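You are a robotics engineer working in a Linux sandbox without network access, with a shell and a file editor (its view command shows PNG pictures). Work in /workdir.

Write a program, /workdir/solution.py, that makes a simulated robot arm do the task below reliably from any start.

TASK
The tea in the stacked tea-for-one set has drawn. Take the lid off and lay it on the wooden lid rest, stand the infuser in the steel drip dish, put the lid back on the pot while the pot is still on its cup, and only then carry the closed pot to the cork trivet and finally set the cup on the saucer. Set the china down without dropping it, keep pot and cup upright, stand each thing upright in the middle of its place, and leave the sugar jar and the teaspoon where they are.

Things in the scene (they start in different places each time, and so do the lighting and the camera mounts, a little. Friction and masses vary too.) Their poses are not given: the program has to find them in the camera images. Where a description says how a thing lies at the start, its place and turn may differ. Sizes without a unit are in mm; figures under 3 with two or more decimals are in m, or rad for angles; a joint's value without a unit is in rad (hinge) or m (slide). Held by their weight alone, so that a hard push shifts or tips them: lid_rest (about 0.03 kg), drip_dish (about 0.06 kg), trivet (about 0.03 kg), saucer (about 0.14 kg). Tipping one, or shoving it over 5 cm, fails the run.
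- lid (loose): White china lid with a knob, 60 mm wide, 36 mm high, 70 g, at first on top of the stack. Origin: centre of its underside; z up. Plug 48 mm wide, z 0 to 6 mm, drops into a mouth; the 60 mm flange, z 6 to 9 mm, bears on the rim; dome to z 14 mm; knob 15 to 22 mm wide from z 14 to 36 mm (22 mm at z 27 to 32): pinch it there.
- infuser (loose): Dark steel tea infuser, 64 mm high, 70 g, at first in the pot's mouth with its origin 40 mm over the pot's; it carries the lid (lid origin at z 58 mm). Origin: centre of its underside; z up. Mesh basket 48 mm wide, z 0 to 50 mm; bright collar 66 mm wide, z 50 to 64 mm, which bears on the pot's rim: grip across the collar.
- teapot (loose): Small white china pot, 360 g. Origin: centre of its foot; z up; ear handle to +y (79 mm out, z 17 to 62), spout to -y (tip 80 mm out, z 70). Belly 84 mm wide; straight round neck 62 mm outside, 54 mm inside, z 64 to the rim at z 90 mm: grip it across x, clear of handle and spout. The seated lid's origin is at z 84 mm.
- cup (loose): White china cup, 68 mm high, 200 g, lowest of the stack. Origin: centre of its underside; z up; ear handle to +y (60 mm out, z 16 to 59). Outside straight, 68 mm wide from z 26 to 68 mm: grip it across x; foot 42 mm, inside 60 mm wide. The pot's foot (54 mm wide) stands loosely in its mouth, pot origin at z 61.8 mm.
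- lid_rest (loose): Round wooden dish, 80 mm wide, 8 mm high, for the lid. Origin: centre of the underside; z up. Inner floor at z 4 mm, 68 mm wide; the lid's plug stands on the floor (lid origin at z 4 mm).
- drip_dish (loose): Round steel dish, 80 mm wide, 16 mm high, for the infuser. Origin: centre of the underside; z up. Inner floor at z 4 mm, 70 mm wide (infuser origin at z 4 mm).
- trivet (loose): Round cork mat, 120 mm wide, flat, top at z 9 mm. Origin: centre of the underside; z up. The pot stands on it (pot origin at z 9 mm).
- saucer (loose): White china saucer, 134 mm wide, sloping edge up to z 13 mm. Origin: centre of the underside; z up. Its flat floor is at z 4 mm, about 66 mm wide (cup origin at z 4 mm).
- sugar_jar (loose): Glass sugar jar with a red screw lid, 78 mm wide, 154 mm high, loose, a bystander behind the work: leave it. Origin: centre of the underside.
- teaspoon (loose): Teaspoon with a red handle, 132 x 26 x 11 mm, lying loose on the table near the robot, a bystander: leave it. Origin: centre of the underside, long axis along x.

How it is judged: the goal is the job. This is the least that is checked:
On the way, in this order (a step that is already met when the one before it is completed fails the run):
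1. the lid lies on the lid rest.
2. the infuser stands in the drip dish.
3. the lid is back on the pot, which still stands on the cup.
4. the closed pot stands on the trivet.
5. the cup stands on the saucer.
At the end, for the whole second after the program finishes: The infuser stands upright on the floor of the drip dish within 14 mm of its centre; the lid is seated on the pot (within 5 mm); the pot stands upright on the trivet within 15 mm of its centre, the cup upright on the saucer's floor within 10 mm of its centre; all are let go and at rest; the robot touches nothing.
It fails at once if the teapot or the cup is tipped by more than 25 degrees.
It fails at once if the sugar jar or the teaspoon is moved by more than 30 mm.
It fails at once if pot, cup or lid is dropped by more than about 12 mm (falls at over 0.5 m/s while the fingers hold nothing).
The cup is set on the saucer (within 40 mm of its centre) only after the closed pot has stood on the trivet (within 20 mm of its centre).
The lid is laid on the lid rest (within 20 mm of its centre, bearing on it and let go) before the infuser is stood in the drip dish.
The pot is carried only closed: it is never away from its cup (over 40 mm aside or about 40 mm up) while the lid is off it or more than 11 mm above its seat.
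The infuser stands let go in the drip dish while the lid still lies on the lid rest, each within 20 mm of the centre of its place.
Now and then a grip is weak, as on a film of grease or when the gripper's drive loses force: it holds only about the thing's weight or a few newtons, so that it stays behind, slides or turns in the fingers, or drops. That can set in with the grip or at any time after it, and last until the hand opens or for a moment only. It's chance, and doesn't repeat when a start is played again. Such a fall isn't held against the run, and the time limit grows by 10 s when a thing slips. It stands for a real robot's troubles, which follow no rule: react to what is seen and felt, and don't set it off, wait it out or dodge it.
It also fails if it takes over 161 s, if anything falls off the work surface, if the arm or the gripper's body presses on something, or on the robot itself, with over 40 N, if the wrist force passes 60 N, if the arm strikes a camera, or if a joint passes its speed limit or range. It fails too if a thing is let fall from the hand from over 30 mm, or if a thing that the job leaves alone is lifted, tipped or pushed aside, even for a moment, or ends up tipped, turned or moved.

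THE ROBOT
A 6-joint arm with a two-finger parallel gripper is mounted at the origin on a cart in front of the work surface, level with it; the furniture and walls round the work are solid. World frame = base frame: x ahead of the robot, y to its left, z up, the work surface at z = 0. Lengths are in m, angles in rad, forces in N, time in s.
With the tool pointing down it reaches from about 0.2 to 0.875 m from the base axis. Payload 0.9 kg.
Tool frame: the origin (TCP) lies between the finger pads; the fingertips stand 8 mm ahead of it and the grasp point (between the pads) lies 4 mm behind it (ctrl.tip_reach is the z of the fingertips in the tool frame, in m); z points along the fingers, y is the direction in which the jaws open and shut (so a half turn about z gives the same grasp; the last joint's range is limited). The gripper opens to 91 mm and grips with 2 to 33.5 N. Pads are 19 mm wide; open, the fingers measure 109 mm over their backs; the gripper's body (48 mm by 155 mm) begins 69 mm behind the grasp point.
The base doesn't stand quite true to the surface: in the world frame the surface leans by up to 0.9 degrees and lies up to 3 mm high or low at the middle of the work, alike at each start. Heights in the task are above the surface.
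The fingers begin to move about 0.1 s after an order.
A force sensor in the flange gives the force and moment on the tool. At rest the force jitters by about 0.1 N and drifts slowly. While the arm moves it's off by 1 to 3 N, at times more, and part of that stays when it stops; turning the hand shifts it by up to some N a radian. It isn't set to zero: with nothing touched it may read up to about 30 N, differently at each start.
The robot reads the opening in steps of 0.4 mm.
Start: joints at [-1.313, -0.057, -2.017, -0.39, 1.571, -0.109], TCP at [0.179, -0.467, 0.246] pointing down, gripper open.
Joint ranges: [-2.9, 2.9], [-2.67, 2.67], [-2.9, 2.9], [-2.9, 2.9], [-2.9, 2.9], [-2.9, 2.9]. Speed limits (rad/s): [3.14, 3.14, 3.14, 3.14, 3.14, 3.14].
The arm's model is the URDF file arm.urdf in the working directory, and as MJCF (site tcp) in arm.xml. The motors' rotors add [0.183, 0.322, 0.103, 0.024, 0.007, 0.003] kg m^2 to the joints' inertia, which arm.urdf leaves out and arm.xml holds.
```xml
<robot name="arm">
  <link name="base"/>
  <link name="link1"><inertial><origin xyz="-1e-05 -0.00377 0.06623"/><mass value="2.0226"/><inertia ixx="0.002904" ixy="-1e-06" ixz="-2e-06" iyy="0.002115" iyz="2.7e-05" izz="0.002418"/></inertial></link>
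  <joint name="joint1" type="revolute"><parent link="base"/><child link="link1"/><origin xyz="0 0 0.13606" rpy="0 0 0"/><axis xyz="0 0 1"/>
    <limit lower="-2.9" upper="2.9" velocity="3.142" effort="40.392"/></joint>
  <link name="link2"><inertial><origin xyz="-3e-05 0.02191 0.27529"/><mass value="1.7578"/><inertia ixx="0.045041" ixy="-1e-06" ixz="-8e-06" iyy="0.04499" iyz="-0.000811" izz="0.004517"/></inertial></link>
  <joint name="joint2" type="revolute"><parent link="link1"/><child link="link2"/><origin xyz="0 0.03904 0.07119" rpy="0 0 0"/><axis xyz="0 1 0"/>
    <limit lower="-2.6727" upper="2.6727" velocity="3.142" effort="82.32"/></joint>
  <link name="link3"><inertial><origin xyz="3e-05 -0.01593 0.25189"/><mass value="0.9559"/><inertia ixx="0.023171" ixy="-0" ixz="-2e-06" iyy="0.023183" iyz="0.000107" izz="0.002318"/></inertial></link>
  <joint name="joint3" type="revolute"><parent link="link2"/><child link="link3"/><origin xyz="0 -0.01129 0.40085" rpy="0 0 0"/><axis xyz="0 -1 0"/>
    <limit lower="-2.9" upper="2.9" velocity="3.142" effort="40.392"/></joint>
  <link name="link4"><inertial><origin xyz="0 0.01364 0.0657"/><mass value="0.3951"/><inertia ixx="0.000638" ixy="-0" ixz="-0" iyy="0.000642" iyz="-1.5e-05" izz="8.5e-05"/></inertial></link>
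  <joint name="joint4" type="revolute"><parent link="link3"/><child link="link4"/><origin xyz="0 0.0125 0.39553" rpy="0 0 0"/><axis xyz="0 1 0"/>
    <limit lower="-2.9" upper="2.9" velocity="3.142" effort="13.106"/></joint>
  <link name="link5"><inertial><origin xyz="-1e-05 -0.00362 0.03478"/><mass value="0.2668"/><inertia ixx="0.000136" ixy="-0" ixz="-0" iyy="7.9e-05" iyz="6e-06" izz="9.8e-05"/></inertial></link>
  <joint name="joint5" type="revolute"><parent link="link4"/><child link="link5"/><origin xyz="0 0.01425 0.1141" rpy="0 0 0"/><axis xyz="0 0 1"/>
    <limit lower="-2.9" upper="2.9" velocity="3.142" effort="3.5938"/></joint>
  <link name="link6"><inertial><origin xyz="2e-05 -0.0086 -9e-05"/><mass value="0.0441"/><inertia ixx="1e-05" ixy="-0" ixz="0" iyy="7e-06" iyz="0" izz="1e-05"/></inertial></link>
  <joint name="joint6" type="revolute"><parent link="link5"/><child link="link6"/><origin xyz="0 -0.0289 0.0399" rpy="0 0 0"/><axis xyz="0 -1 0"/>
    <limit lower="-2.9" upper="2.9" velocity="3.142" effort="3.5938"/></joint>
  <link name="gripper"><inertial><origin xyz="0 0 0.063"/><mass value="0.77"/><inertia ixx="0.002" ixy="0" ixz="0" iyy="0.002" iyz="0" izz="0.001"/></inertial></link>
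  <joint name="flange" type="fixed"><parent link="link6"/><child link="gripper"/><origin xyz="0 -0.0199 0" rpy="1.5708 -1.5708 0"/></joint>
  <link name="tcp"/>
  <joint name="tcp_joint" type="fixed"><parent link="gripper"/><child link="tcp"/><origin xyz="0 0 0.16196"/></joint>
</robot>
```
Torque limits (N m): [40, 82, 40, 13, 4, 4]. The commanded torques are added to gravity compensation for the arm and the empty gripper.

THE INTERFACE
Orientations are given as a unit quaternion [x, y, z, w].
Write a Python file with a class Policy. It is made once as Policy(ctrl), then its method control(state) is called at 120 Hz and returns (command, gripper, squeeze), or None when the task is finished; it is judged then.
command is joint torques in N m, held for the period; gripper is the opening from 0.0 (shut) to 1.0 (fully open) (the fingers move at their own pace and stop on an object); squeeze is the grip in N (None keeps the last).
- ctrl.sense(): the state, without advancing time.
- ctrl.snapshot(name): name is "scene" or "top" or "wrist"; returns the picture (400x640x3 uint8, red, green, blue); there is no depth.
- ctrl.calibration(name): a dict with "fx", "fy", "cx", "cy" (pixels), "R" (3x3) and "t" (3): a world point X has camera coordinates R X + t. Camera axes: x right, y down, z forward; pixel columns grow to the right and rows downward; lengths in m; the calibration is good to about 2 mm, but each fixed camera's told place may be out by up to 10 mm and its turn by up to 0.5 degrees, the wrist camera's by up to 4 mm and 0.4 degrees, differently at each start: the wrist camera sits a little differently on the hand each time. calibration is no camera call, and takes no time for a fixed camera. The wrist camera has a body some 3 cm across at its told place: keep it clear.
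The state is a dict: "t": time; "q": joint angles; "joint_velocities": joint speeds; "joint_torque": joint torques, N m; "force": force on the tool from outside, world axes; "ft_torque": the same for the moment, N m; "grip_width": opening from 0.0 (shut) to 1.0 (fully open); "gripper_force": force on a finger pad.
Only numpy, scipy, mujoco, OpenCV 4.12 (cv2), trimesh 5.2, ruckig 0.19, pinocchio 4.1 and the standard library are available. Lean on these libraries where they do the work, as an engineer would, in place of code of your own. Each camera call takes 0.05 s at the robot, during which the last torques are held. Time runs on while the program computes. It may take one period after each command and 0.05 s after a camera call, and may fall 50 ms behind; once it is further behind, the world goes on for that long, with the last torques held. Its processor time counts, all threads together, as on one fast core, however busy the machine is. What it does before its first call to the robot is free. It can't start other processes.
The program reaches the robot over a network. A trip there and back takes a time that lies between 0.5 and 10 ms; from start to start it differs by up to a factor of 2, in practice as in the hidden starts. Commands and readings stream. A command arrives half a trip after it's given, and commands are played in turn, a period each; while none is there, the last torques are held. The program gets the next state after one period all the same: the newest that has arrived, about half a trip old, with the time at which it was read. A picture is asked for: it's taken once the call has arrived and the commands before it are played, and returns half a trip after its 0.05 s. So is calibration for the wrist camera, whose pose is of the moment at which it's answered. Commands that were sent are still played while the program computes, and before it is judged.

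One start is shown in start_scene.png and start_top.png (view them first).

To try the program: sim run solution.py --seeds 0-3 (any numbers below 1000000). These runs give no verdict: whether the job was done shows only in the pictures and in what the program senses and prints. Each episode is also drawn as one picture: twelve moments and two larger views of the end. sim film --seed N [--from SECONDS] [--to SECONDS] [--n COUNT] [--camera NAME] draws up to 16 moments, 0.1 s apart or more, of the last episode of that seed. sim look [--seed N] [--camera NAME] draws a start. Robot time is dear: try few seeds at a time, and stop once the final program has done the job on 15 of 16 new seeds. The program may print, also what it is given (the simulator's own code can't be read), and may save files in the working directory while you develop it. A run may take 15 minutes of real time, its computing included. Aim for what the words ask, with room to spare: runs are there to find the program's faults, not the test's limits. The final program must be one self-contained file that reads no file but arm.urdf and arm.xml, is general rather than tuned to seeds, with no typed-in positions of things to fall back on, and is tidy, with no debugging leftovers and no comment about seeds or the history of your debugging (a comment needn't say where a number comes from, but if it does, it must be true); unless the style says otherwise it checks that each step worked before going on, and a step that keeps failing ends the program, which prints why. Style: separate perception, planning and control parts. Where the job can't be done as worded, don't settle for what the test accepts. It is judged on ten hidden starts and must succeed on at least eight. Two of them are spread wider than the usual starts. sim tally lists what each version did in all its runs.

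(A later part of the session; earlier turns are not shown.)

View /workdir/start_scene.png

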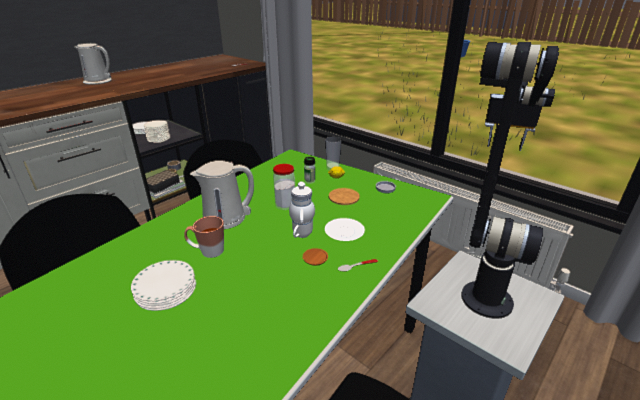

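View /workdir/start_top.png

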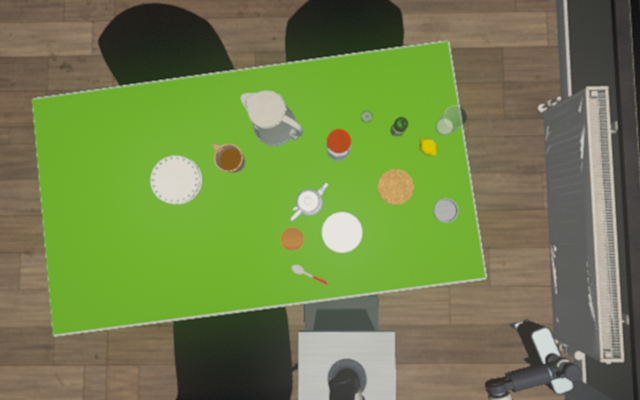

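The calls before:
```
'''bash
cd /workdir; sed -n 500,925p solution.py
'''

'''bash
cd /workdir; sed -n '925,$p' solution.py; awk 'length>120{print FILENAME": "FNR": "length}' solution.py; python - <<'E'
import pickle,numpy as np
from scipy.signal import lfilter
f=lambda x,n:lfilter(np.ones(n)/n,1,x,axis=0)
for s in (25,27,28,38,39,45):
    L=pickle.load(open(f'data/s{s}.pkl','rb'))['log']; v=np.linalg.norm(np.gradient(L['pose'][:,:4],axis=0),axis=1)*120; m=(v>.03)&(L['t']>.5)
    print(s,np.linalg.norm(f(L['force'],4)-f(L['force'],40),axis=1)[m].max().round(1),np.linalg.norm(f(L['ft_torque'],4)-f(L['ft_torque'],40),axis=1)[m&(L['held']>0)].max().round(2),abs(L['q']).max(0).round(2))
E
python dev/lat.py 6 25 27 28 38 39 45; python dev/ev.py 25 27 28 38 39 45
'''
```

```text
    clutter: np.ndarray
    places: dict
    things: dict

    def surface(self, point):
        """The point of the table under a point."""
        return np.r_[point[:2], self.plane @ np.r_[1.0, point[:2]]]

    def obstacles(self, without=None):
        """Upright cylinders [x, y, radius, top] round everything but the given thing."""
        rows = [[*pos[:2], place.radius, pos[2] + place.edge[1]] for place, pos in self.places.items()]
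        for thing, pose in self.things.items():
            if thing is not without:
                rows.append([*pose.pos[:2], thing.radius, pose.pos[2] + thing.height])
                rows += [[*(pose.pos + y * heading(pose.handle))[:2], 0.012, pose.pos[2] + 0.075]
                         for y in ear_offsets(thing)]
        return np.vstack([rows, self.clutter])

    def lookalikes(self, thing):
        """Centres of the other rims that show the same pattern of edges as the thing's."""
        if thing in (LID, CLOSED_POT):
            return []
        return [self.places[DRIP_DISH] + DRIP_DISH.edge[1] * UP]

    def seat(self, target):
        """Where the origin of a thing goes on a place, or the lid's on the pot."""
        if target is POT:
            return self.things[POT].pos + LID_ON_POT * self.things[POT].axis
        return self.places[target] + target.floor * UP

    def from_edge(self, points):
        """How far inside the table's edge each point lies."""
        return np.array([cv2.pointPolygonTest(self.outline, point, True) for point in points[:, :2].tolist()])


def build_world(overview, rough, places, lid, stack_views):
    """The world model from the top camera's overview and rough positions and the wrist camera's exact ones."""
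    cup = lid.pos - LID_ON_STACK * UP
    pot = cup + POT_ON_CUP * UP
    things = {LID: lid, INFUSER: Pose(pot + INFUSER_IN_POT * UP),
              POT: Pose(pot, handle=find_handle(stack_views, POT, pot)),
              CUP: Pose(cup, handle=find_handle(stack_views, CUP, cup))}

    feet = np.array([cup, *places.values()])
    level_prior = 0.08 * np.eye(3)[1:]
    plane = np.linalg.lstsq(np.r_[np.c_[np.ones(len(feet)), feet[:, :2]], level_prior], np.r_[feet[:, 2], 0, 0])[0]

    top_error = np.mean([places[place] - rough[place] for place in PLACES], axis=0)[:2]
    stack = (np.r_[rough[LID][:2], pot[2] + 0.05], 0.105)
    clutter = overview.clutter([stack] + [(rough[place], place.radius + 0.012) for place in PLACES])
    clutter[:, :2] += top_error
    return World(overview.outline + np.float32(top_error), plane, clutter, places, things)


def ear_offsets(thing):
    """Where along its y axis, either way, a thing may have a handle or spout."""
    return [side * y for ends in thing.ears[-1:] for y, _ in ends for side in (1, -1)]


def hand_shape(opening, held=None, pitch=0.0):
    """Upright cylinders [x, y, radius, bottom] round the hand and its load, relative to the TCP."""
    body = [[0.0, y, 0.030, 0.070] for y in np.linspace(-0.058, 0.058, 5)]
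    camera = [[0.069, 0.0, 0.035, 0.115]]
    fingers = [[0.0, side * (opening / 2 + out), radius, bottom] for side in (-1, 1)
               for out, radius, bottom in ((0.004, 0.012, -0.008), (0.015, 0.022, 0.04))]
    shape = np.array(body + camera + fingers)
    shape[:, [0, 3]] = shape[:, [0, 3]] @ [[np.cos(pitch), np.sin(pitch)], [-np.sin(pitch), np.cos(pitch)]]
    if held is None:
        return shape
    load = [[0.0, 0.0, held.radius, -held.grip_z]] + [[y, 0.0, 0.012, 0.012 - held.grip_z] for y in ear_offsets(held)]
    return np.vstack([shape, load])


def open_width(thing):
    return min(MAX_OPENING, thing.grip_width + 0.03)


def holding_pose(in_hand, pos, yaw):
    """The tool pose that holds a thing upright with its origin at pos."""
    pitch = np.arctan2(in_hand.axis[0], -in_hand.axis[2])
    return np.r_[pos - tool_rotation(yaw, pitch) @ in_hand.pos, yaw, pitch]


class Planner:
    """Chooses hand headings and paths. Things are carried low and over bare table, where a fall does least harm."""

    SIDE_MARGIN = 0.022
    LOAD_TOP_MARGIN = 0.014
    HAND_TOP_MARGIN = 0.026
    CARRY_HEIGHT = 0.018
    WRIST_RANGE = 2.0
    INNER_REACH = 0.35
    OUTER_REACH = 0.78

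    def __init__(self, world):
        self.world = world

    @staticmethod
    def side_gaps(xy, yaw, shape, obstacles):
        """Level distances, indexed [pose, part of the hand, obstacle]."""
        spin = np.exp(1j * yaw)[:, None]
        parts = (xy[:, 0] + 1j * xy[:, 1])[:, None] + spin * (shape[:, 0] + 1j * shape[:, 1])
        return np.abs(parts[..., None] - (obstacles[:, 0] + 1j * obstacles[:, 1])) - shape[:, 2:3] - obstacles[:, 2]

    def best_yaw(self, tcp, shape, obstacles, now, along=None):
        """The heading with most room and least turning for the hand at tcp, and that room.

        If 'along' is given, the heading keeps near that line.
        """
        obstacles = obstacles[np.linalg.norm(obstacles[:, :2] - tcp[:2], axis=1) < 0.25]
        turns = np.linspace(-self.WRIST_RANGE, self.WRIST_RANGE, 101)
        yaws = azimuth(tcp) + turns
        side = self.side_gaps(np.tile(tcp[:2], (len(yaws), 1)), yaws, shape, obstacles)
        room = np.maximum(side, 2 * (tcp[2] + shape[:, 3:] - obstacles[:, 3]))
        room = room[:, np.ptp(room, axis=0) > 0.008].min(1, initial=1.0)    # only what turning can change
        cost = 8 * np.maximum(0, 1 - room / 0.04) ** 2 + np.abs(turns - now[3] + azimuth(now)) + 0.3 * turns ** 2
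        if along is not None:
            skew = np.abs(np.sin(yaws - along))
            cost += np.where(skew < 0.3, 50 * skew ** 2, np.inf)
        return yaws[np.argmin(cost)], room[np.argmin(cost)]

    def grip_pose(self, thing, pose, now):
        """How the hand grips a thing: along its axis, or leaning away if it has fallen beside the stack."""
        tcp, obstacles = pose.pos + thing.grip_z * pose.axis, self.world.obstacles(thing)
        along = pose.handle if thing.ears else azimuth(pose.axis) if pose.tilt > 0.08 else None
        yaw, room = self.best_yaw(tcp, hand_shape(open_width(thing)), obstacles, now, along)
        if room < 0.01 and not thing.ears and 0.04 < aside(tcp, self.world.things[CUP].pos) < 0.11:
            options = [(*self.best_yaw(tcp, hand_shape(open_width(thing), pitch=pitch), obstacles, now), pitch)
                       for pitch in (-0.4, 0.4)]
            yaw, _, pitch = max(options, key=lambda option: option[1])
            return np.r_[tcp + 0.002 * UP, yaw, pitch]
        return np.r_[tcp, yaw, -np.arctan2(pose.axis @ heading(yaw), pose.axis[2])]

    def seat_yaw(self, thing, seated, now):
        """The heading with which to set a thing down, given the tool pose 'seated' at any heading."""
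        obstacles = self.world.obstacles(thing)
        if thing is CLOSED_POT:     # leave room for the cup
            obstacles = np.vstack([obstacles, [*self.world.places[SAUCER][:2], 0.05, CUP.height]])
        return self.best_yaw(seated[:3], hand_shape(open_width(thing), thing, seated[4]), obstacles, now)[0]

    def refuge(self, thing, pos, seats):
        """The nearest spot at which a thing now at pos can be put down: one of the seats, or bare table."""
        spots = np.array([self.world.surface(point) for point in level_grid(pos, 0.14, 0.02).reshape(-1, 3)])
        obstacles = self.world.obstacles(thing)
        gaps = np.linalg.norm(spots[:, None, :2] - obstacles[:, :2], axis=2) - obstacles[:, 2]
        free = (gaps > np.where(obstacles[:, 3] > 0.04, 0.09, thing.radius + 0.008)).all(1)
        reach = np.hypot(*spots[:, :2].T)
        free &= (self.world.from_edge(spots) > 0.06) & (reach > self.INNER_REACH) & (reach < self.OUTER_REACH)
        return min([*seats, *spots[free]], key=lambda spot: aside(spot, pos) + max(spot[2] - pos[2], 0.5 * (pos[2] - spot[2])))

    def route(self, start, goal, held=None, slide=0.0):
        """Poses from start to goal: the cheapest of a family of arcs, raised where something is in the way.

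        slide is how much lower than usual the held thing hangs.
        """
        carrying, obstacles = held is not None, self.world.obstacles(held)
        shape = np.unique(np.vstack([hand_shape(held.grip_width if held else MAX_OPENING, held, round(pitch, 1))
                                     for pitch in (start[4], goal[4])]), axis=0) - [0, 0, 0, slide]
        chord = goal[:2] - start[:2]
        length = np.linalg.norm(chord)
        near = np.linalg.norm(obstacles[:, :2] - (start[:2] + goal[:2]) / 2, axis=1) < length / 2 + 0.25
        u = np.linspace(0, 1, int(length / 0.012) + 8)[:, None]
        across = np.array([-chord[1], chord[0]]) / max(length, 0.15)
        bulges = np.linspace(-0.2, 0.2, 5) if carrying else np.linspace(-0.2, 0.2, 3)
        best_cost, best = np.inf, None
        for first, second in [(a, b) for a in bulges for b in bulges if carrying or a == b]:
            path = start + u * (goal - start)
            path[:, :2] += 3 * u * (1 - u) * ((1 - u) * first + u * second) * across
            cost = self.set_heights(path, shape, obstacles[near], carrying)
            if cost < best_cost:
                best_cost, best = cost, path
        return np.vstack([start, best, goal])

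    def set_heights(self, path, shape, obstacles, carrying):
        """Give the path the heights that keep it clear, and return its cost."""
        side = self.side_gaps(path[:, :2], path[:, 3], shape, obstacles)
        clear = obstacles[:, 3] - shape[:, 3:] + (self.LOAD_TOP_MARGIN if carrying else self.HAND_TOP_MARGIN)
        # What the hand has to stand beside at either end need not be given a wider berth on the way.
        margin = np.full(clear.shape, self.SIDE_MARGIN)
        for end in (0, -1):
            beside = (path[end, 2] < clear - 0.005) & (side[end] > 0.008)
            margin = np.where(beside, np.minimum(margin, side[end] - 0.001), margin)
        table = self.world.plane[0] + path[:, :2] @ self.world.plane[1:] - shape[:, 3].min()
        z = np.maximum(np.where(side < margin, clear, 0.0).max((1, 2), initial=0.0),
                       table + self.CARRY_HEIGHT if carrying else path[:, 2])
        z[[0, -1]] = np.maximum(z[[0, -1]], path[[0, -1], 2])
        steps = np.linalg.norm(np.diff(path[:, :2], axis=0, prepend=path[:1, :2]), axis=1)
        run = np.cumsum(steps)
        path[:, 2] = (maximum_filter1d(z, 3) - 2.0 * np.abs(run - run[:, None])).max(1)

        reach = np.hypot(*path[:, :2].T)
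        weight = 1 + 300 * np.abs(reach - np.clip(reach, self.INNER_REACH, self.OUTER_REACH))
        if carrying:
            below = np.linalg.norm(path[:, None, :2] - obstacles[:, :2], axis=2) - obstacles[:, 2]
            weight += 30 * (path[:, 2] - table) + 2.0 * (below < 0.045).any(1)
            weight += 100 * np.maximum(0, 0.08 - self.world.from_edge(path))
        return steps @ weight + np.abs(np.diff(path[:, 2])).sum()


def trajectory(poses, speed):
    """One pose a period along a polyline, from rest to rest, smoothed to bound acceleration and jerk."""
    poses = np.asarray(poses)
    moves = np.diff(poses, axis=0)
    turns = np.abs(moves[:, 3] - np.diff(azimuth(poses.T)))
    spans = np.max([np.linalg.norm(moves[:, :3] * [1, 1, 1.3], axis=1) / speed, turns / 1.7,
                    np.abs(moves[:, 4]) / 0.8], axis=0)
    times = np.r_[0.0, np.cumsum(spans + 1e-9)]
    ticks = np.arange(-28, times[-1] / DT + 29) * DT
    samples = np.stack([np.interp(ticks, times, column) for column in poses.T], 1)
    for width in (37, 19):
        samples = uniform_filter1d(samples, width, axis=0, mode="nearest")
    return samples


# ============================================================================
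# Control
# ============================================================================

class Kinematics:
    """The arm's model. A pose is [x, y, z, yaw, pitch] of the tool, see tool_rotation."""

    def __init__(self):
        self.model = mujoco.MjModel.from_xml_path("arm.xml")
        self.data = mujoco.MjData(self.model)

    def forward(self, q):
        """Position, rotation and Jacobian of the tool."""
        self.data.qpos[:] = q
        mujoco.mj_kinematics(self.model, self.data)
        mujoco.mj_comPos(self.model, self.data)
        jac = np.zeros((6, 6))
        mujoco.mj_jacSite(self.model, self.data, jac[:3], jac[3:], 0)
        return self.data.site_xpos[0].copy(), self.data.site_xmat[0].reshape(3, 3).copy(), jac

    def inverse(self, pose, q, steps=2):
        """Joint angles for a pose, by Newton steps from the nearby angles q."""
        goal = tool_rotation(*pose[3:])
        for _ in range(steps):
            pos, rot, jac = self.forward(q)
            turn = cv2.Rodrigues(goal @ rot.T)[0].ravel()
            q = q + np.clip(np.linalg.solve(jac, np.r_[pose[:3] - pos, turn]), -0.3, 0.3)
        return q

    def torque(self, q, speed, accel):
        self.data.qpos[:], self.data.qvel[:], self.data.qacc[:] = q, speed, accel
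        mujoco.mj_inverse(self.model, self.data)
        return self.data.qfrc_inverse.copy()


class Servo:
    """Joint torques that follow a stream of poses: model and friction feed-forward plus PID."""

    DRY_FRICTION = np.array([0.58, 1.0, 0.7, 0.32, 0.057, 0.057])
    LOAD_FRICTION = np.array([0.0, 0.07, 0.035, 0.0, 0.0, 0.0])
    VISCOUS_FRICTION = np.array([1.1, 1.6, 1.0, 0.72, 0.31, 0.31])
    EXTRA_STIFFNESS = np.array([40.0, 60.0, 60.0, 25.0, 3.0, 5.0])
    # Errors at which friction is fully made up for; wider where gravity does not take up the backlash.
    ERROR_BAND = np.array([0.0025, 0.0007, 0.0007, 0.0007, 0.008, 0.002])
    TORQUE_LIMIT = np.array([25.0, 45.0, 22.0, 8.0, 3.0, 3.0])

    def __init__(self, kin, q, pose):
        self.kin = kin
        q_pose = kin.inverse(pose, q, 5)
        self.q_ik = q_pose
        self.start_error = q - q_pose
        self.refs = deque([q.copy()] * 4, maxlen=4)
        self.integral = np.zeros(6)

    def restart(self, pose):
        """Take up a new resting pose without a jolt."""
        self.q_ik = self.kin.inverse(pose, self.q_ik, 4)
        self.refs.extend([self.q_ik] * 4)
        self.integral[:] = 0

    def step(self, state, pose, payload):
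        kin = self.kin
        self.q_ik = kin.inverse(pose, self.q_ik)
        self.start_error *= 0.98
        self.refs.append(self.q_ik + self.start_error)
        # Feed-forward uses the newest references, feedback older ones, to allow for the network delay.
        r0, r1, r2, r3 = self.refs
        speed, accel = (r3 - r2) / DT, np.clip((r3 - 2 * r2 + r1) / DT ** 2, -15, 15)
        error = r1 - state["q"]
        speed_error = (r2 - r0) / (2 * DT) - state["joint_velocities"]

        load = kin.forward(r2)[2][2] * payload * GRAVITY
        gravity = kin.torque(r2, 0, 0)
        tau = kin.torque(r2, speed, accel + 380 * error + 27 * speed_error) - gravity + load
        dry = self.DRY_FRICTION + self.LOAD_FRICTION * np.abs(gravity + load)
        tau += 0.85 * dry * np.tanh(speed / 0.004 + error / self.ERROR_BAND) + self.VISCOUS_FRICTION * speed
        self.integral = np.clip(self.integral + 1.3 * dry * np.tanh(error / self.ERROR_BAND) * DT,
                                -0.8 * dry, 0.8 * dry)
        tau += self.EXTRA_STIFFNESS * error + self.integral
        return np.clip(tau, -self.TORQUE_LIMIT, self.TORQUE_LIMIT)


class Robot:
    """The arm, hand and cameras, with motions that watch the force sensor and the grip."""

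    BUMP_FORCE = 9.0
    TUG_MOMENT = 0.5
    TOUCH_FORCE = 1.5
    TOUCH_SPEED = 0.018
    BRAKE_TIME = 0.13

    def __init__(self, ctrl):
        self.ctrl = ctrl
        self.kin = Kinematics()
        self.state = ctrl.sense()
        pos, rot = self.tool()
        self.pose = np.r_[pos, azimuth(rot[:, 0]), 0.0]
        self.servo = Servo(self.kin, self.state["q"], self.pose)
        self.wrenches = deque([np.r_[self.state["force"], self.state["ft_torque"]]] * 40, maxlen=40)
        self.opening, self.squeeze, self.payload = MAX_OPENING, 10.0, 0.0
        self.held_width = None      # opening at which the present load was gripped
        self.tightened = False

    def observe(self, state):
        self.state = state
        self.wrenches.append(np.r_[state["force"], state["ft_torque"]])
        self.tightened = self.holding() and (self.tightened or self.grip_is_weak())

    def command(self):
        """Torques, opening and squeeze. A grip that is felt to weaken is tightened."""
        squeeze = MAX_SQUEEZE if self.tightened else self.squeeze
        return self.servo.step(self.state, self.pose, self.payload), self.opening / MAX_OPENING, squeeze

    def tool(self):
        return self.kin.forward(self.state["q"])[:2]

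    def width(self):
        return self.state["grip_width"] * MAX_OPENING

    def wrench(self, count):
        """Mean of the latest force and moment readings."""
        return np.mean(list(self.wrenches)[-count:], axis=0)

    def picture(self, camera, mount_error=np.zeros(6)):
        return View(self.ctrl.snapshot(camera), self.ctrl.calibration(camera), mount_error)

    def wait(self, seconds):
        for _ in range(round(seconds / DT)):
            yield

    def settle(self):
        calm = 0
        for _ in range(round(0.8 / DT)):
            yield
            calm = calm + 1 if np.abs(self.state["joint_velocities"][:5]).max() < 0.006 else 0
            if calm >= 8:
                return

    def holding(self):
        return self.held_width is not None and self.width() > self.held_width - 0.006

    def grip_is_weak(self):
        return self.state["gripper_force"] < 0.7 * self.squeeze

    def trouble(self, wary):
        """What, if anything, calls for a stop. When wary, a first sign of a failing grip is enough."""
        if self.held_width is not None and not self.holding():
            return Trouble("it slipped out of the fingers")
        jolt = self.wrench(4) - self.wrench(40)
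        if np.linalg.norm(jolt[:3]) > self.BUMP_FORCE:
            return Trouble("the hand met something")
        if wary and self.grip_is_weak():
            return WeakGrip("the grip went weak")
        if wary and np.linalg.norm(jolt[3:]) > self.TUG_MOMENT:
            return Trouble("something tugged at it")
        return None

    def move(self, poses, speed=0.32, wary=False):
        """Follow a polyline from the present pose. In trouble, brake along it and raise."""
        samples = trajectory(np.vstack([self.pose, poses]), speed)
        index, rate, trouble = 0.0, 1.0, None
        while index < len(samples) - 1 and rate > 0:
            low = int(index)
            self.pose = samples[low] + (index - low) * (samples[low + 1] - samples[low])
            yield
            trouble = trouble or self.trouble(wary)
            if trouble:
                rate -= DT / self.BRAKE_TIME
            index += rate
        if trouble:
            raise trouble

    def rise(self, height, speed, wary=False):
        yield from self.move(self.pose + [0, 0, height, 0, 0], speed, wary)

    def grip(self, squeeze):
        """Close the fingers until they stop; returns their opening."""
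        self.opening, self.squeeze = 0.0, squeeze
        yield from self.await_fingers()
        return self.width()

    def release(self, opening):
        self.opening, self.payload, self.held_width = opening, 0.0, None
        yield from self.await_fingers()

    def await_fingers(self):
        yield from self.wait(0.15)
        widths = deque(maxlen=14)
        for _ in range(round(1.5 / DT)):
            yield
            widths.append(self.width())
            if len(widths) == widths.maxlen and np.ptp(widths) < 0.0005:
                return

    def touch_down(self, depth):
        """Lower the load slowly until its support bears it. Returns whether that happened within depth."""
        yield from self.wait(0.1)
        free, lowest, speed = self.wrench(18)[2], self.pose[2] - depth, 0.0
        while self.pose[2] > lowest:
            speed = min(self.TOUCH_SPEED, speed + 0.15 * DT)
            self.pose = self.pose - [0, 0, speed * DT, 0, 0]
            yield
            if not self.holding():
                raise Trouble("it slipped out of the fingers")
            push = self.wrench(4)[2] - free - self.payload * GRAVITY
            lag = self.tool()[0][2] - self.pose[2]
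            if (push > self.TOUCH_FORCE and lag > 0.0009) or push > 4 * self.TOUCH_FORCE:
                self.pose[2] += lag
                self.payload = 0.0
                self.servo.restart(self.pose)
                yield from self.wait(0.1)
                return True
```

```text
                return True
        return False


# ============================================================================
# Task
# ============================================================================

class Task:
    """The job, step by step."""

    ATTEMPTS = 5
    SURVEY_HEIGHT = 0.27
    HOVER = 0.065       # from the grip up to where a thing is looked at
    ARRIVAL = 0.027     # a carried thing arrives this far above its seat
    APPROACH = 0.009    # the last stretch of a descent, made by feel
    MAX_SLIDE = 0.006
    TOLERANCE = {LID_REST: 0.008, DRIP_DISH: 0.008, POT: 0.004, TRIVET: 0.008, SAUCER: 0.006}

    def __init__(self, robot):
        self.robot = robot
        self.mount_error = np.zeros(6)
        self.world = self.planner = None
        self.in_hand = None         # pose of the held thing in the tool's frame
        self.in_doubt = set()       # targets that a falling thing may have shifted

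    def run(self):
        try:
            yield from self.survey()
            things = self.world.things
            yield from self.transfer(LID, LID_REST)
            yield from self.transfer(INFUSER, DRIP_DISH)
            yield from self.remeasure(POT)
            yield from self.transfer(LID, POT)
            del things[LID]
            things[CLOSED_POT] = things.pop(POT)
            yield from self.transfer(CLOSED_POT, TRIVET)
            yield from self.transfer(CUP, SAUCER)
            self.report("The job is done.")
        except (TaskFailure, Trouble) as failure:
            self.report(f"Giving up: {failure}.")
        yield from self.robot.settle()

    def report(self, text):
        print(f"[{self.robot.state['t']:5.1f} s] {text}")

    def look(self):
        yield from self.robot.settle()
        return self.robot.picture("wrist", self.mount_error)

    def travel(self, goal):
        """Move the empty hand to a pose. If it meets something, try once more from high above."""
        robot = self.robot
        straight = aside(goal, robot.pose) < 0.006 and np.abs(goal - robot.pose)[3:].max() < 0.15
        try:
            yield from robot.move(goal if straight else self.planner.route(robot.pose, goal))
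        except Trouble as trouble:
            self.report(f"Trouble on the way: {trouble}.")
            yield from robot.rise(max(0.0, self.SURVEY_HEIGHT - robot.pose[2]), 0.15)
            yield from robot.move(self.planner.route(robot.pose, np.r_[goal[:2], self.SURVEY_HEIGHT, goal[3:]]))
            yield from robot.move(goal, 0.12)

    # ---- finding things ----

    def survey(self):
        """Find the places and the stack, calibrate the wrist camera on them and set up the world model."""
        robot = self.robot
        overview = Overview(robot.picture("top"))
        candidates = overview.candidates()
        for item, spots in candidates.items():
            if not spots:
                raise TaskFailure(f"the top camera shows no {item.name}")

        def tour_length(order):
            stops = [robot.pose] + [candidates[item][0] for item in (*order, LID)]
            return sum(map(aside, stops, stops[1:]))

        yield from robot.rise(self.SURVEY_HEIGHT - robot.pose[2], 0.3)
        views, rough, found = {}, {}, {}
        for item in (*min(permutations(PLACES), key=tour_length), LID):
            rough[item], found[item], views[item] = yield from self.identify(item, candidates[item])
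        lid_views = [(views.pop(LID), found.pop(LID))]
        lid_views += yield from self.circle_lid(lid_views[0][1])
        stack_views = [view for view, _ in lid_views]

        self.mount_error, lid = calibrate([*views.values(), *stack_views], lid_views, found)
        places = {place: fit_place(views[place], place, found[place]) for place in PLACES}
        if any(pos is None for pos in places.values()):
            raise TaskFailure("the wrist camera's calibration does not fit its pictures")
        self.world = build_world(overview, rough, places, lid, stack_views)
        self.planner = Planner(self.world)

    def identify(self, item, spots):
        """Look at the spots in turn until the item is at one. Returns the spot, the fit and the view."""
        robot = self.robot
        for spot in spots:
            goal = np.r_[spot[:2], self.SURVEY_HEIGHT, azimuth(spot) - (1.6 if item is LID else 0.4), 0.0]
            middle = (robot.pose + goal) / 2
            middle[:2] *= max(1.0, 0.38 / np.hypot(*middle[:2]))
            yield from robot.move([middle, goal], 0.4)
            view = yield from self.look()
            fit = detect(view, LID, Pose(spot), 0.055) if item is LID else fit_place(view, item, spot)
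            if fit is not None:
                return spot, fit, view
        raise TaskFailure(f"the wrist camera finds no {item.name}")

    def circle_lid(self, lid):
        """See the lid with the hand turned and leaning, which brings out the camera's mount error."""
        sightings = []
        lean = 0.3 if np.hypot(*lid.pos[:2]) > 0.52 else -0.3
        for turn, pitch in ((1.6, 0.0), (0.0, lean)):
            yaw = azimuth(lid.pos) + turn
            yield from self.robot.move(np.r_[lid.pos - 0.105 * tool_rotation(yaw, pitch)[:, 2], yaw, pitch])
            view = yield from self.look()
            if pose := detect(view, LID, lid, 0.02):
                sightings.append((view, pose))
        if not sightings:
            raise TaskFailure("the lid was not seen from enough sides to calibrate the wrist camera")
        return sightings

    def inspect(self, thing, guess, leaning=False):
        """Look closely at where a thing is thought to be; returns its pose or None."""
        robot = self.robot
        hover = self.planner.grip_pose(thing, guess, robot.pose)
        hover[:3] -= self.HOVER * tool_rotation(*hover[3:])[:, 2]
        robot.opening = MAX_OPENING
        if np.linalg.norm((hover - robot.pose)[:3]) > 0.012:
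            yield from self.travel(hover)
        if robot.width() < MAX_OPENING - 0.003:
            yield from robot.await_fingers()
        view = yield from self.look()
        lookalikes = self.world.lookalikes(thing)
        pose = None if leaning else detect(view, thing, guess, 0.025, lookalikes)
        if pose is None or np.linalg.norm(pose.pos - guess.pos) > 0.005:
            return detect(view, thing, guess, 0.04, lookalikes, leaning=True) or pose
        return pose

    def search(self, thing, last_seen):
        """Look from high up for a thing that has fallen onto the table or the stack; returns its pose or None."""
        robot, world = self.robot, self.world
        robot.opening = MAX_OPENING
        yield from robot.rise(max(0.0, self.SURVEY_HEIGHT - robot.pose[2]), 0.25)
        guesses = [(world.surface(last_seen) + 0.004 * UP, 0.2)]
        if aside(last_seen, world.things[CUP].pos) < 0.1:
            guesses[:0] = [(world.things[CUP].pos + z * UP, 0.04) for z in PERCHES.get(thing, ())]
        for step, turn in ((0.0, 0.0), (0.08, -1.6), (0.08, 0.0), (0.08, 1.6), (-0.1, 0.0)):
            yaw = azimuth(last_seen) + turn
            spot = (last_seen + step * heading(yaw))[:2]
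            spot *= np.clip(np.hypot(*spot), Planner.INNER_REACH, Planner.OUTER_REACH) / np.hypot(*spot)
            yield from robot.move(np.r_[spot, self.SURVEY_HEIGHT, yaw, 0.0])
            view = yield from self.look()
            for pos, reach in guesses:
                if pose := detect(view, thing, Pose(pos), reach, world.lookalikes(thing), leaning=True):
                    return pose
                yield from robot.settle()
        return None

    def find(self, thing):
        """Measure a thing's pose, searching for it if it has fallen or is not where it was."""
        known = self.world.things[thing]
        pose = None if known.fallen else (yield from self.inspect(thing, known))
        if pose is None:
            rough = yield from self.search(thing, known.pos)
            if rough:
                self.world.things[thing] = rough
                pose = yield from self.inspect(thing, rough, leaning=True)
        if pose is None:
            raise TaskFailure(f"the {thing.name} is nowhere to be found upright")
        self.world.things[thing] = pose
        return pose

    def remeasure(self, target):
        """Look afresh at the pot's mouth or at a place."""
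        if target is POT:
            yield from self.find(POT)
            return
        known = self.world.places[target]
        yield from self.travel(np.r_[known[:2], 0.22, azimuth(known), 0.0])
        pos = fit_place((yield from self.look()), target, known)
        if pos is not None:     # it may be hidden by what fell on it
            self.world.places[target] = np.r_[pos[:2], known[2]]

    # ---- moving things ----

    def transfer(self, thing, target):
        """Put a thing on a target, until the camera confirms that it stands upright in the middle."""
        for attempt in range(self.ATTEMPTS + 1):
            pose = yield from self.find(thing)
            if target in self.in_doubt:
                self.in_doubt.remove(target)
                if target is not POT or aside(pose.pos, self.world.seat(POT)) > 0.05:
                    yield from self.remeasure(target)
            seat = self.world.seat(target)
            off = aside(pose.pos, seat)
            if off < self.TOLERANCE[target] and abs(pose.pos[2] - seat[2]) < 0.005 and pose.tilt < 0.07:
                self.report(f"The {thing.name} is on the {target.name}, {1000 * off:.1f} mm off centre.")
                return
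            if attempt < self.ATTEMPTS:
                yield from self.convey(thing, pose, seat)
        raise TaskFailure(f"the {thing.name} is not on the {target.name} after {self.ATTEMPTS} tries")

    def convey(self, thing, pose, seat):
        """One try at moving a thing. However it goes, it ends with the hand empty and above the thing."""
        robot = self.robot
        try:
            yield from self.pick(thing, pose)
            yield from self.carry(thing, seat, wary=True)
            yield from self.set_down(thing, seat)
        except Trouble as trouble:
            self.report(f"Trouble with the {thing.name}: {trouble}.")
            if robot.held_width is not None:
                yield from self.rescue(thing, pose.pos, seat, isinstance(trouble, WeakGrip))
        yield from robot.release(open_width(thing))
        yield from robot.move(robot.pose - np.r_[self.HOVER * robot.tool()[1][:, 2], 0, 0], 0.25)

    def rescue(self, thing, origin, seat, went_weak):
        """Put a badly held thing down at the nearest safe spot, or note where it fell.

        A thing under way goes on to its seat if the grip is firm again and has hardly slid.
        """
        robot, world = self.robot, self.world
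        try:
            held = yield from self.check_hold(thing)
            sound = went_weak and not robot.grip_is_weak() and self.in_hand.pos[2] < thing.grip_z + self.MAX_SLIDE
            under_way = aside(held.pos, origin) > 0.005
            refuge = seat if sound and under_way else self.planner.refuge(thing, held.pos, [origin, seat])
            if aside(held.pos, refuge) > 0.005:
                yield from self.carry(thing, refuge, wary=False)
            yield from self.set_down(thing, refuge)
            return
        except Trouble as trouble:
            self.report(f"The {thing.name} could not be put down as planned: {trouble}.")
        held = self.in_hand.out_of(*robot.tool())
        if robot.holding():
            with suppress(Trouble):     # raised only once the hand is empty
                yield from robot.touch_down(robot.pose[2] - world.surface(held.pos)[2] - 0.012)
        world.things[thing] = replace(held, fallen=True)
        self.in_doubt |= {target for target in self.TOLERANCE if target in (*PLACES, *world.things)
                          and aside(world.seat(target), held.pos) < 0.15}

    def pick(self, thing, pose):
        """Grip a thing and lift it free."""
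        robot = self.robot
        grip = self.planner.grip_pose(thing, pose, robot.pose)
        above = grip - np.r_[self.HOVER * tool_rotation(*grip[3:])[:, 2], 0, 0]
        robot.opening = open_width(thing)
        if aside(above, robot.pose) > 0.004 or np.abs(above - robot.pose)[3:].max() > 0.1:
            yield from self.travel(above)
        yield from robot.move([above, grip], 0.12)
        yield from robot.settle()
        width = yield from robot.grip(thing.squeeze)
        if abs(width - thing.grip_width) > 0.005:
            raise Trouble(f"the fingers closed to {1000 * width:.0f} mm")
        # The pads centre the thing between them and turn its axis into their plane.
        seen = pose.into(*robot.tool())
        axis = seen.axis * [1, 0, 1]
        self.in_hand = Pose(seen.pos * [1, 0, 1], axis / np.linalg.norm(axis))
        robot.held_width, robot.payload = width, thing.mass
        on_table = pose.pos[2] < self.world.surface(pose.pos)[2] + 0.03
        yield from robot.rise(min(thing.lift, self.ARRIVAL) if on_table else thing.lift, 0.1, wary=True)
        yield from self.check_hold(thing, max_slide=self.MAX_SLIDE)

    def check_hold(self, thing, max_slide=np.inf):
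        """See how the thing sits in the hand; returns its pose."""
        robot = self.robot
        if not robot.holding():
            raise Trouble("it slipped out of the fingers")
        view = yield from self.look()
        expected = self.in_hand.out_of(*robot.tool())
        pose = detect_held(view, thing, expected)
        if pose is None:
            raise Trouble("it is not seen in the hand")
        self.in_hand = pose.into(*robot.tool())
        if expected.pos[2] - pose.pos[2] > max_slide:
            raise Trouble("it slid in the fingers")
        return pose

    def carry(self, thing, seat, wary):
        """Bring the held thing to just above a seat."""
        robot = self.robot
        yaw = self.planner.seat_yaw(thing, holding_pose(self.in_hand, seat, robot.pose[3]), robot.pose)
        above = holding_pose(self.in_hand, seat + self.ARRIVAL * UP, yaw)
        slide = self.in_hand.pos[2] - thing.grip_z
        yield from robot.move(self.planner.route(robot.pose, above, thing, max(0.0, slide)), 0.22, wary)
        yield from self.check_hold(thing)

    def set_down(self, thing, seat):
        """Lower the held thing onto the seat under it, until it is felt or seen to stand."""
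        robot = self.robot
        gap = self.in_hand.out_of(*robot.tool()).pos[2] - seat[2]
        if gap > self.APPROACH - 0.002:
            yield from robot.move(holding_pose(self.in_hand, seat + self.APPROACH * UP, robot.pose[3]),
                                  np.clip(2.5 * gap, 0.08, 0.2))
            gap = self.APPROACH
        for depth in (max(gap, 0.0) + 0.005, 0.005, 0.005):
            if (yield from robot.touch_down(depth)):
                break
            before = self.in_hand.pos[2]
            yield from self.check_hold(thing)
            if self.in_hand.pos[2] < before - 0.0025:   # a weak grip slides down a thing that stands
                break
        else:
            raise Trouble("it met no support")
        self.world.things[thing] = replace(self.in_hand.out_of(*robot.tool()), axis=UP)


class Policy:
    def __init__(self, ctrl):
        self.robot = Robot(ctrl)
        self.steps = Task(self.robot).run()

    def control(self, state):
        self.robot.observe(state)
        try:
            next(self.steps)
        except StopIteration:
            return None
        return self.robot.command()
solution.py: 648: 127
25 4.7 0.52 [1.31 0.69 2.32 1.08 1.69 1.88]
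27 4.2 0.28 [1.31 0.68 2.37 1.04 1.7  1.7 ]
28 4.3 0.39 [1.31 0.66 2.39 0.98 1.7  1.68]
38 4.0 0.36 [1.31 0.56 2.32 1.08 1.69 1.69]
39 4.1 0.4 [1.31 0.68 2.18 1.01 1.69 1.67]
45 3.5 0.35 [1.31 0.56 2.34 1.03 1.69 1.68]
6 lateral err (descent mm): 1.0(9) 0.3(9) 1.1(10) 0.4(10) 0.4(8)
25 lateral err (descent mm): 0.4(8) 0.7(10) 0.5(9) 0.5(10) 0.7(8)
27 lateral err (descent mm): 0.8(9) 0.4(8) 0.5(9) 0.2(9) 0.3(8)
28 lateral err (descent mm): 0.9(8) 0.7(9) 1.0(9) 0.4(9) 0.7(8)
38 lateral err (descent mm): 0.3(8) 0.8(8) 0.2(9) 0.7(10) 0.2(8)
39 lateral err (descent mm): 0.5(8) 0.8(9) 0.5(9) 0.4(10) 0.5(8)
45 lateral err (descent mm): 0.4(7) 0.2(7) 0.5(9) 0.4(9) 0.3(7)
```

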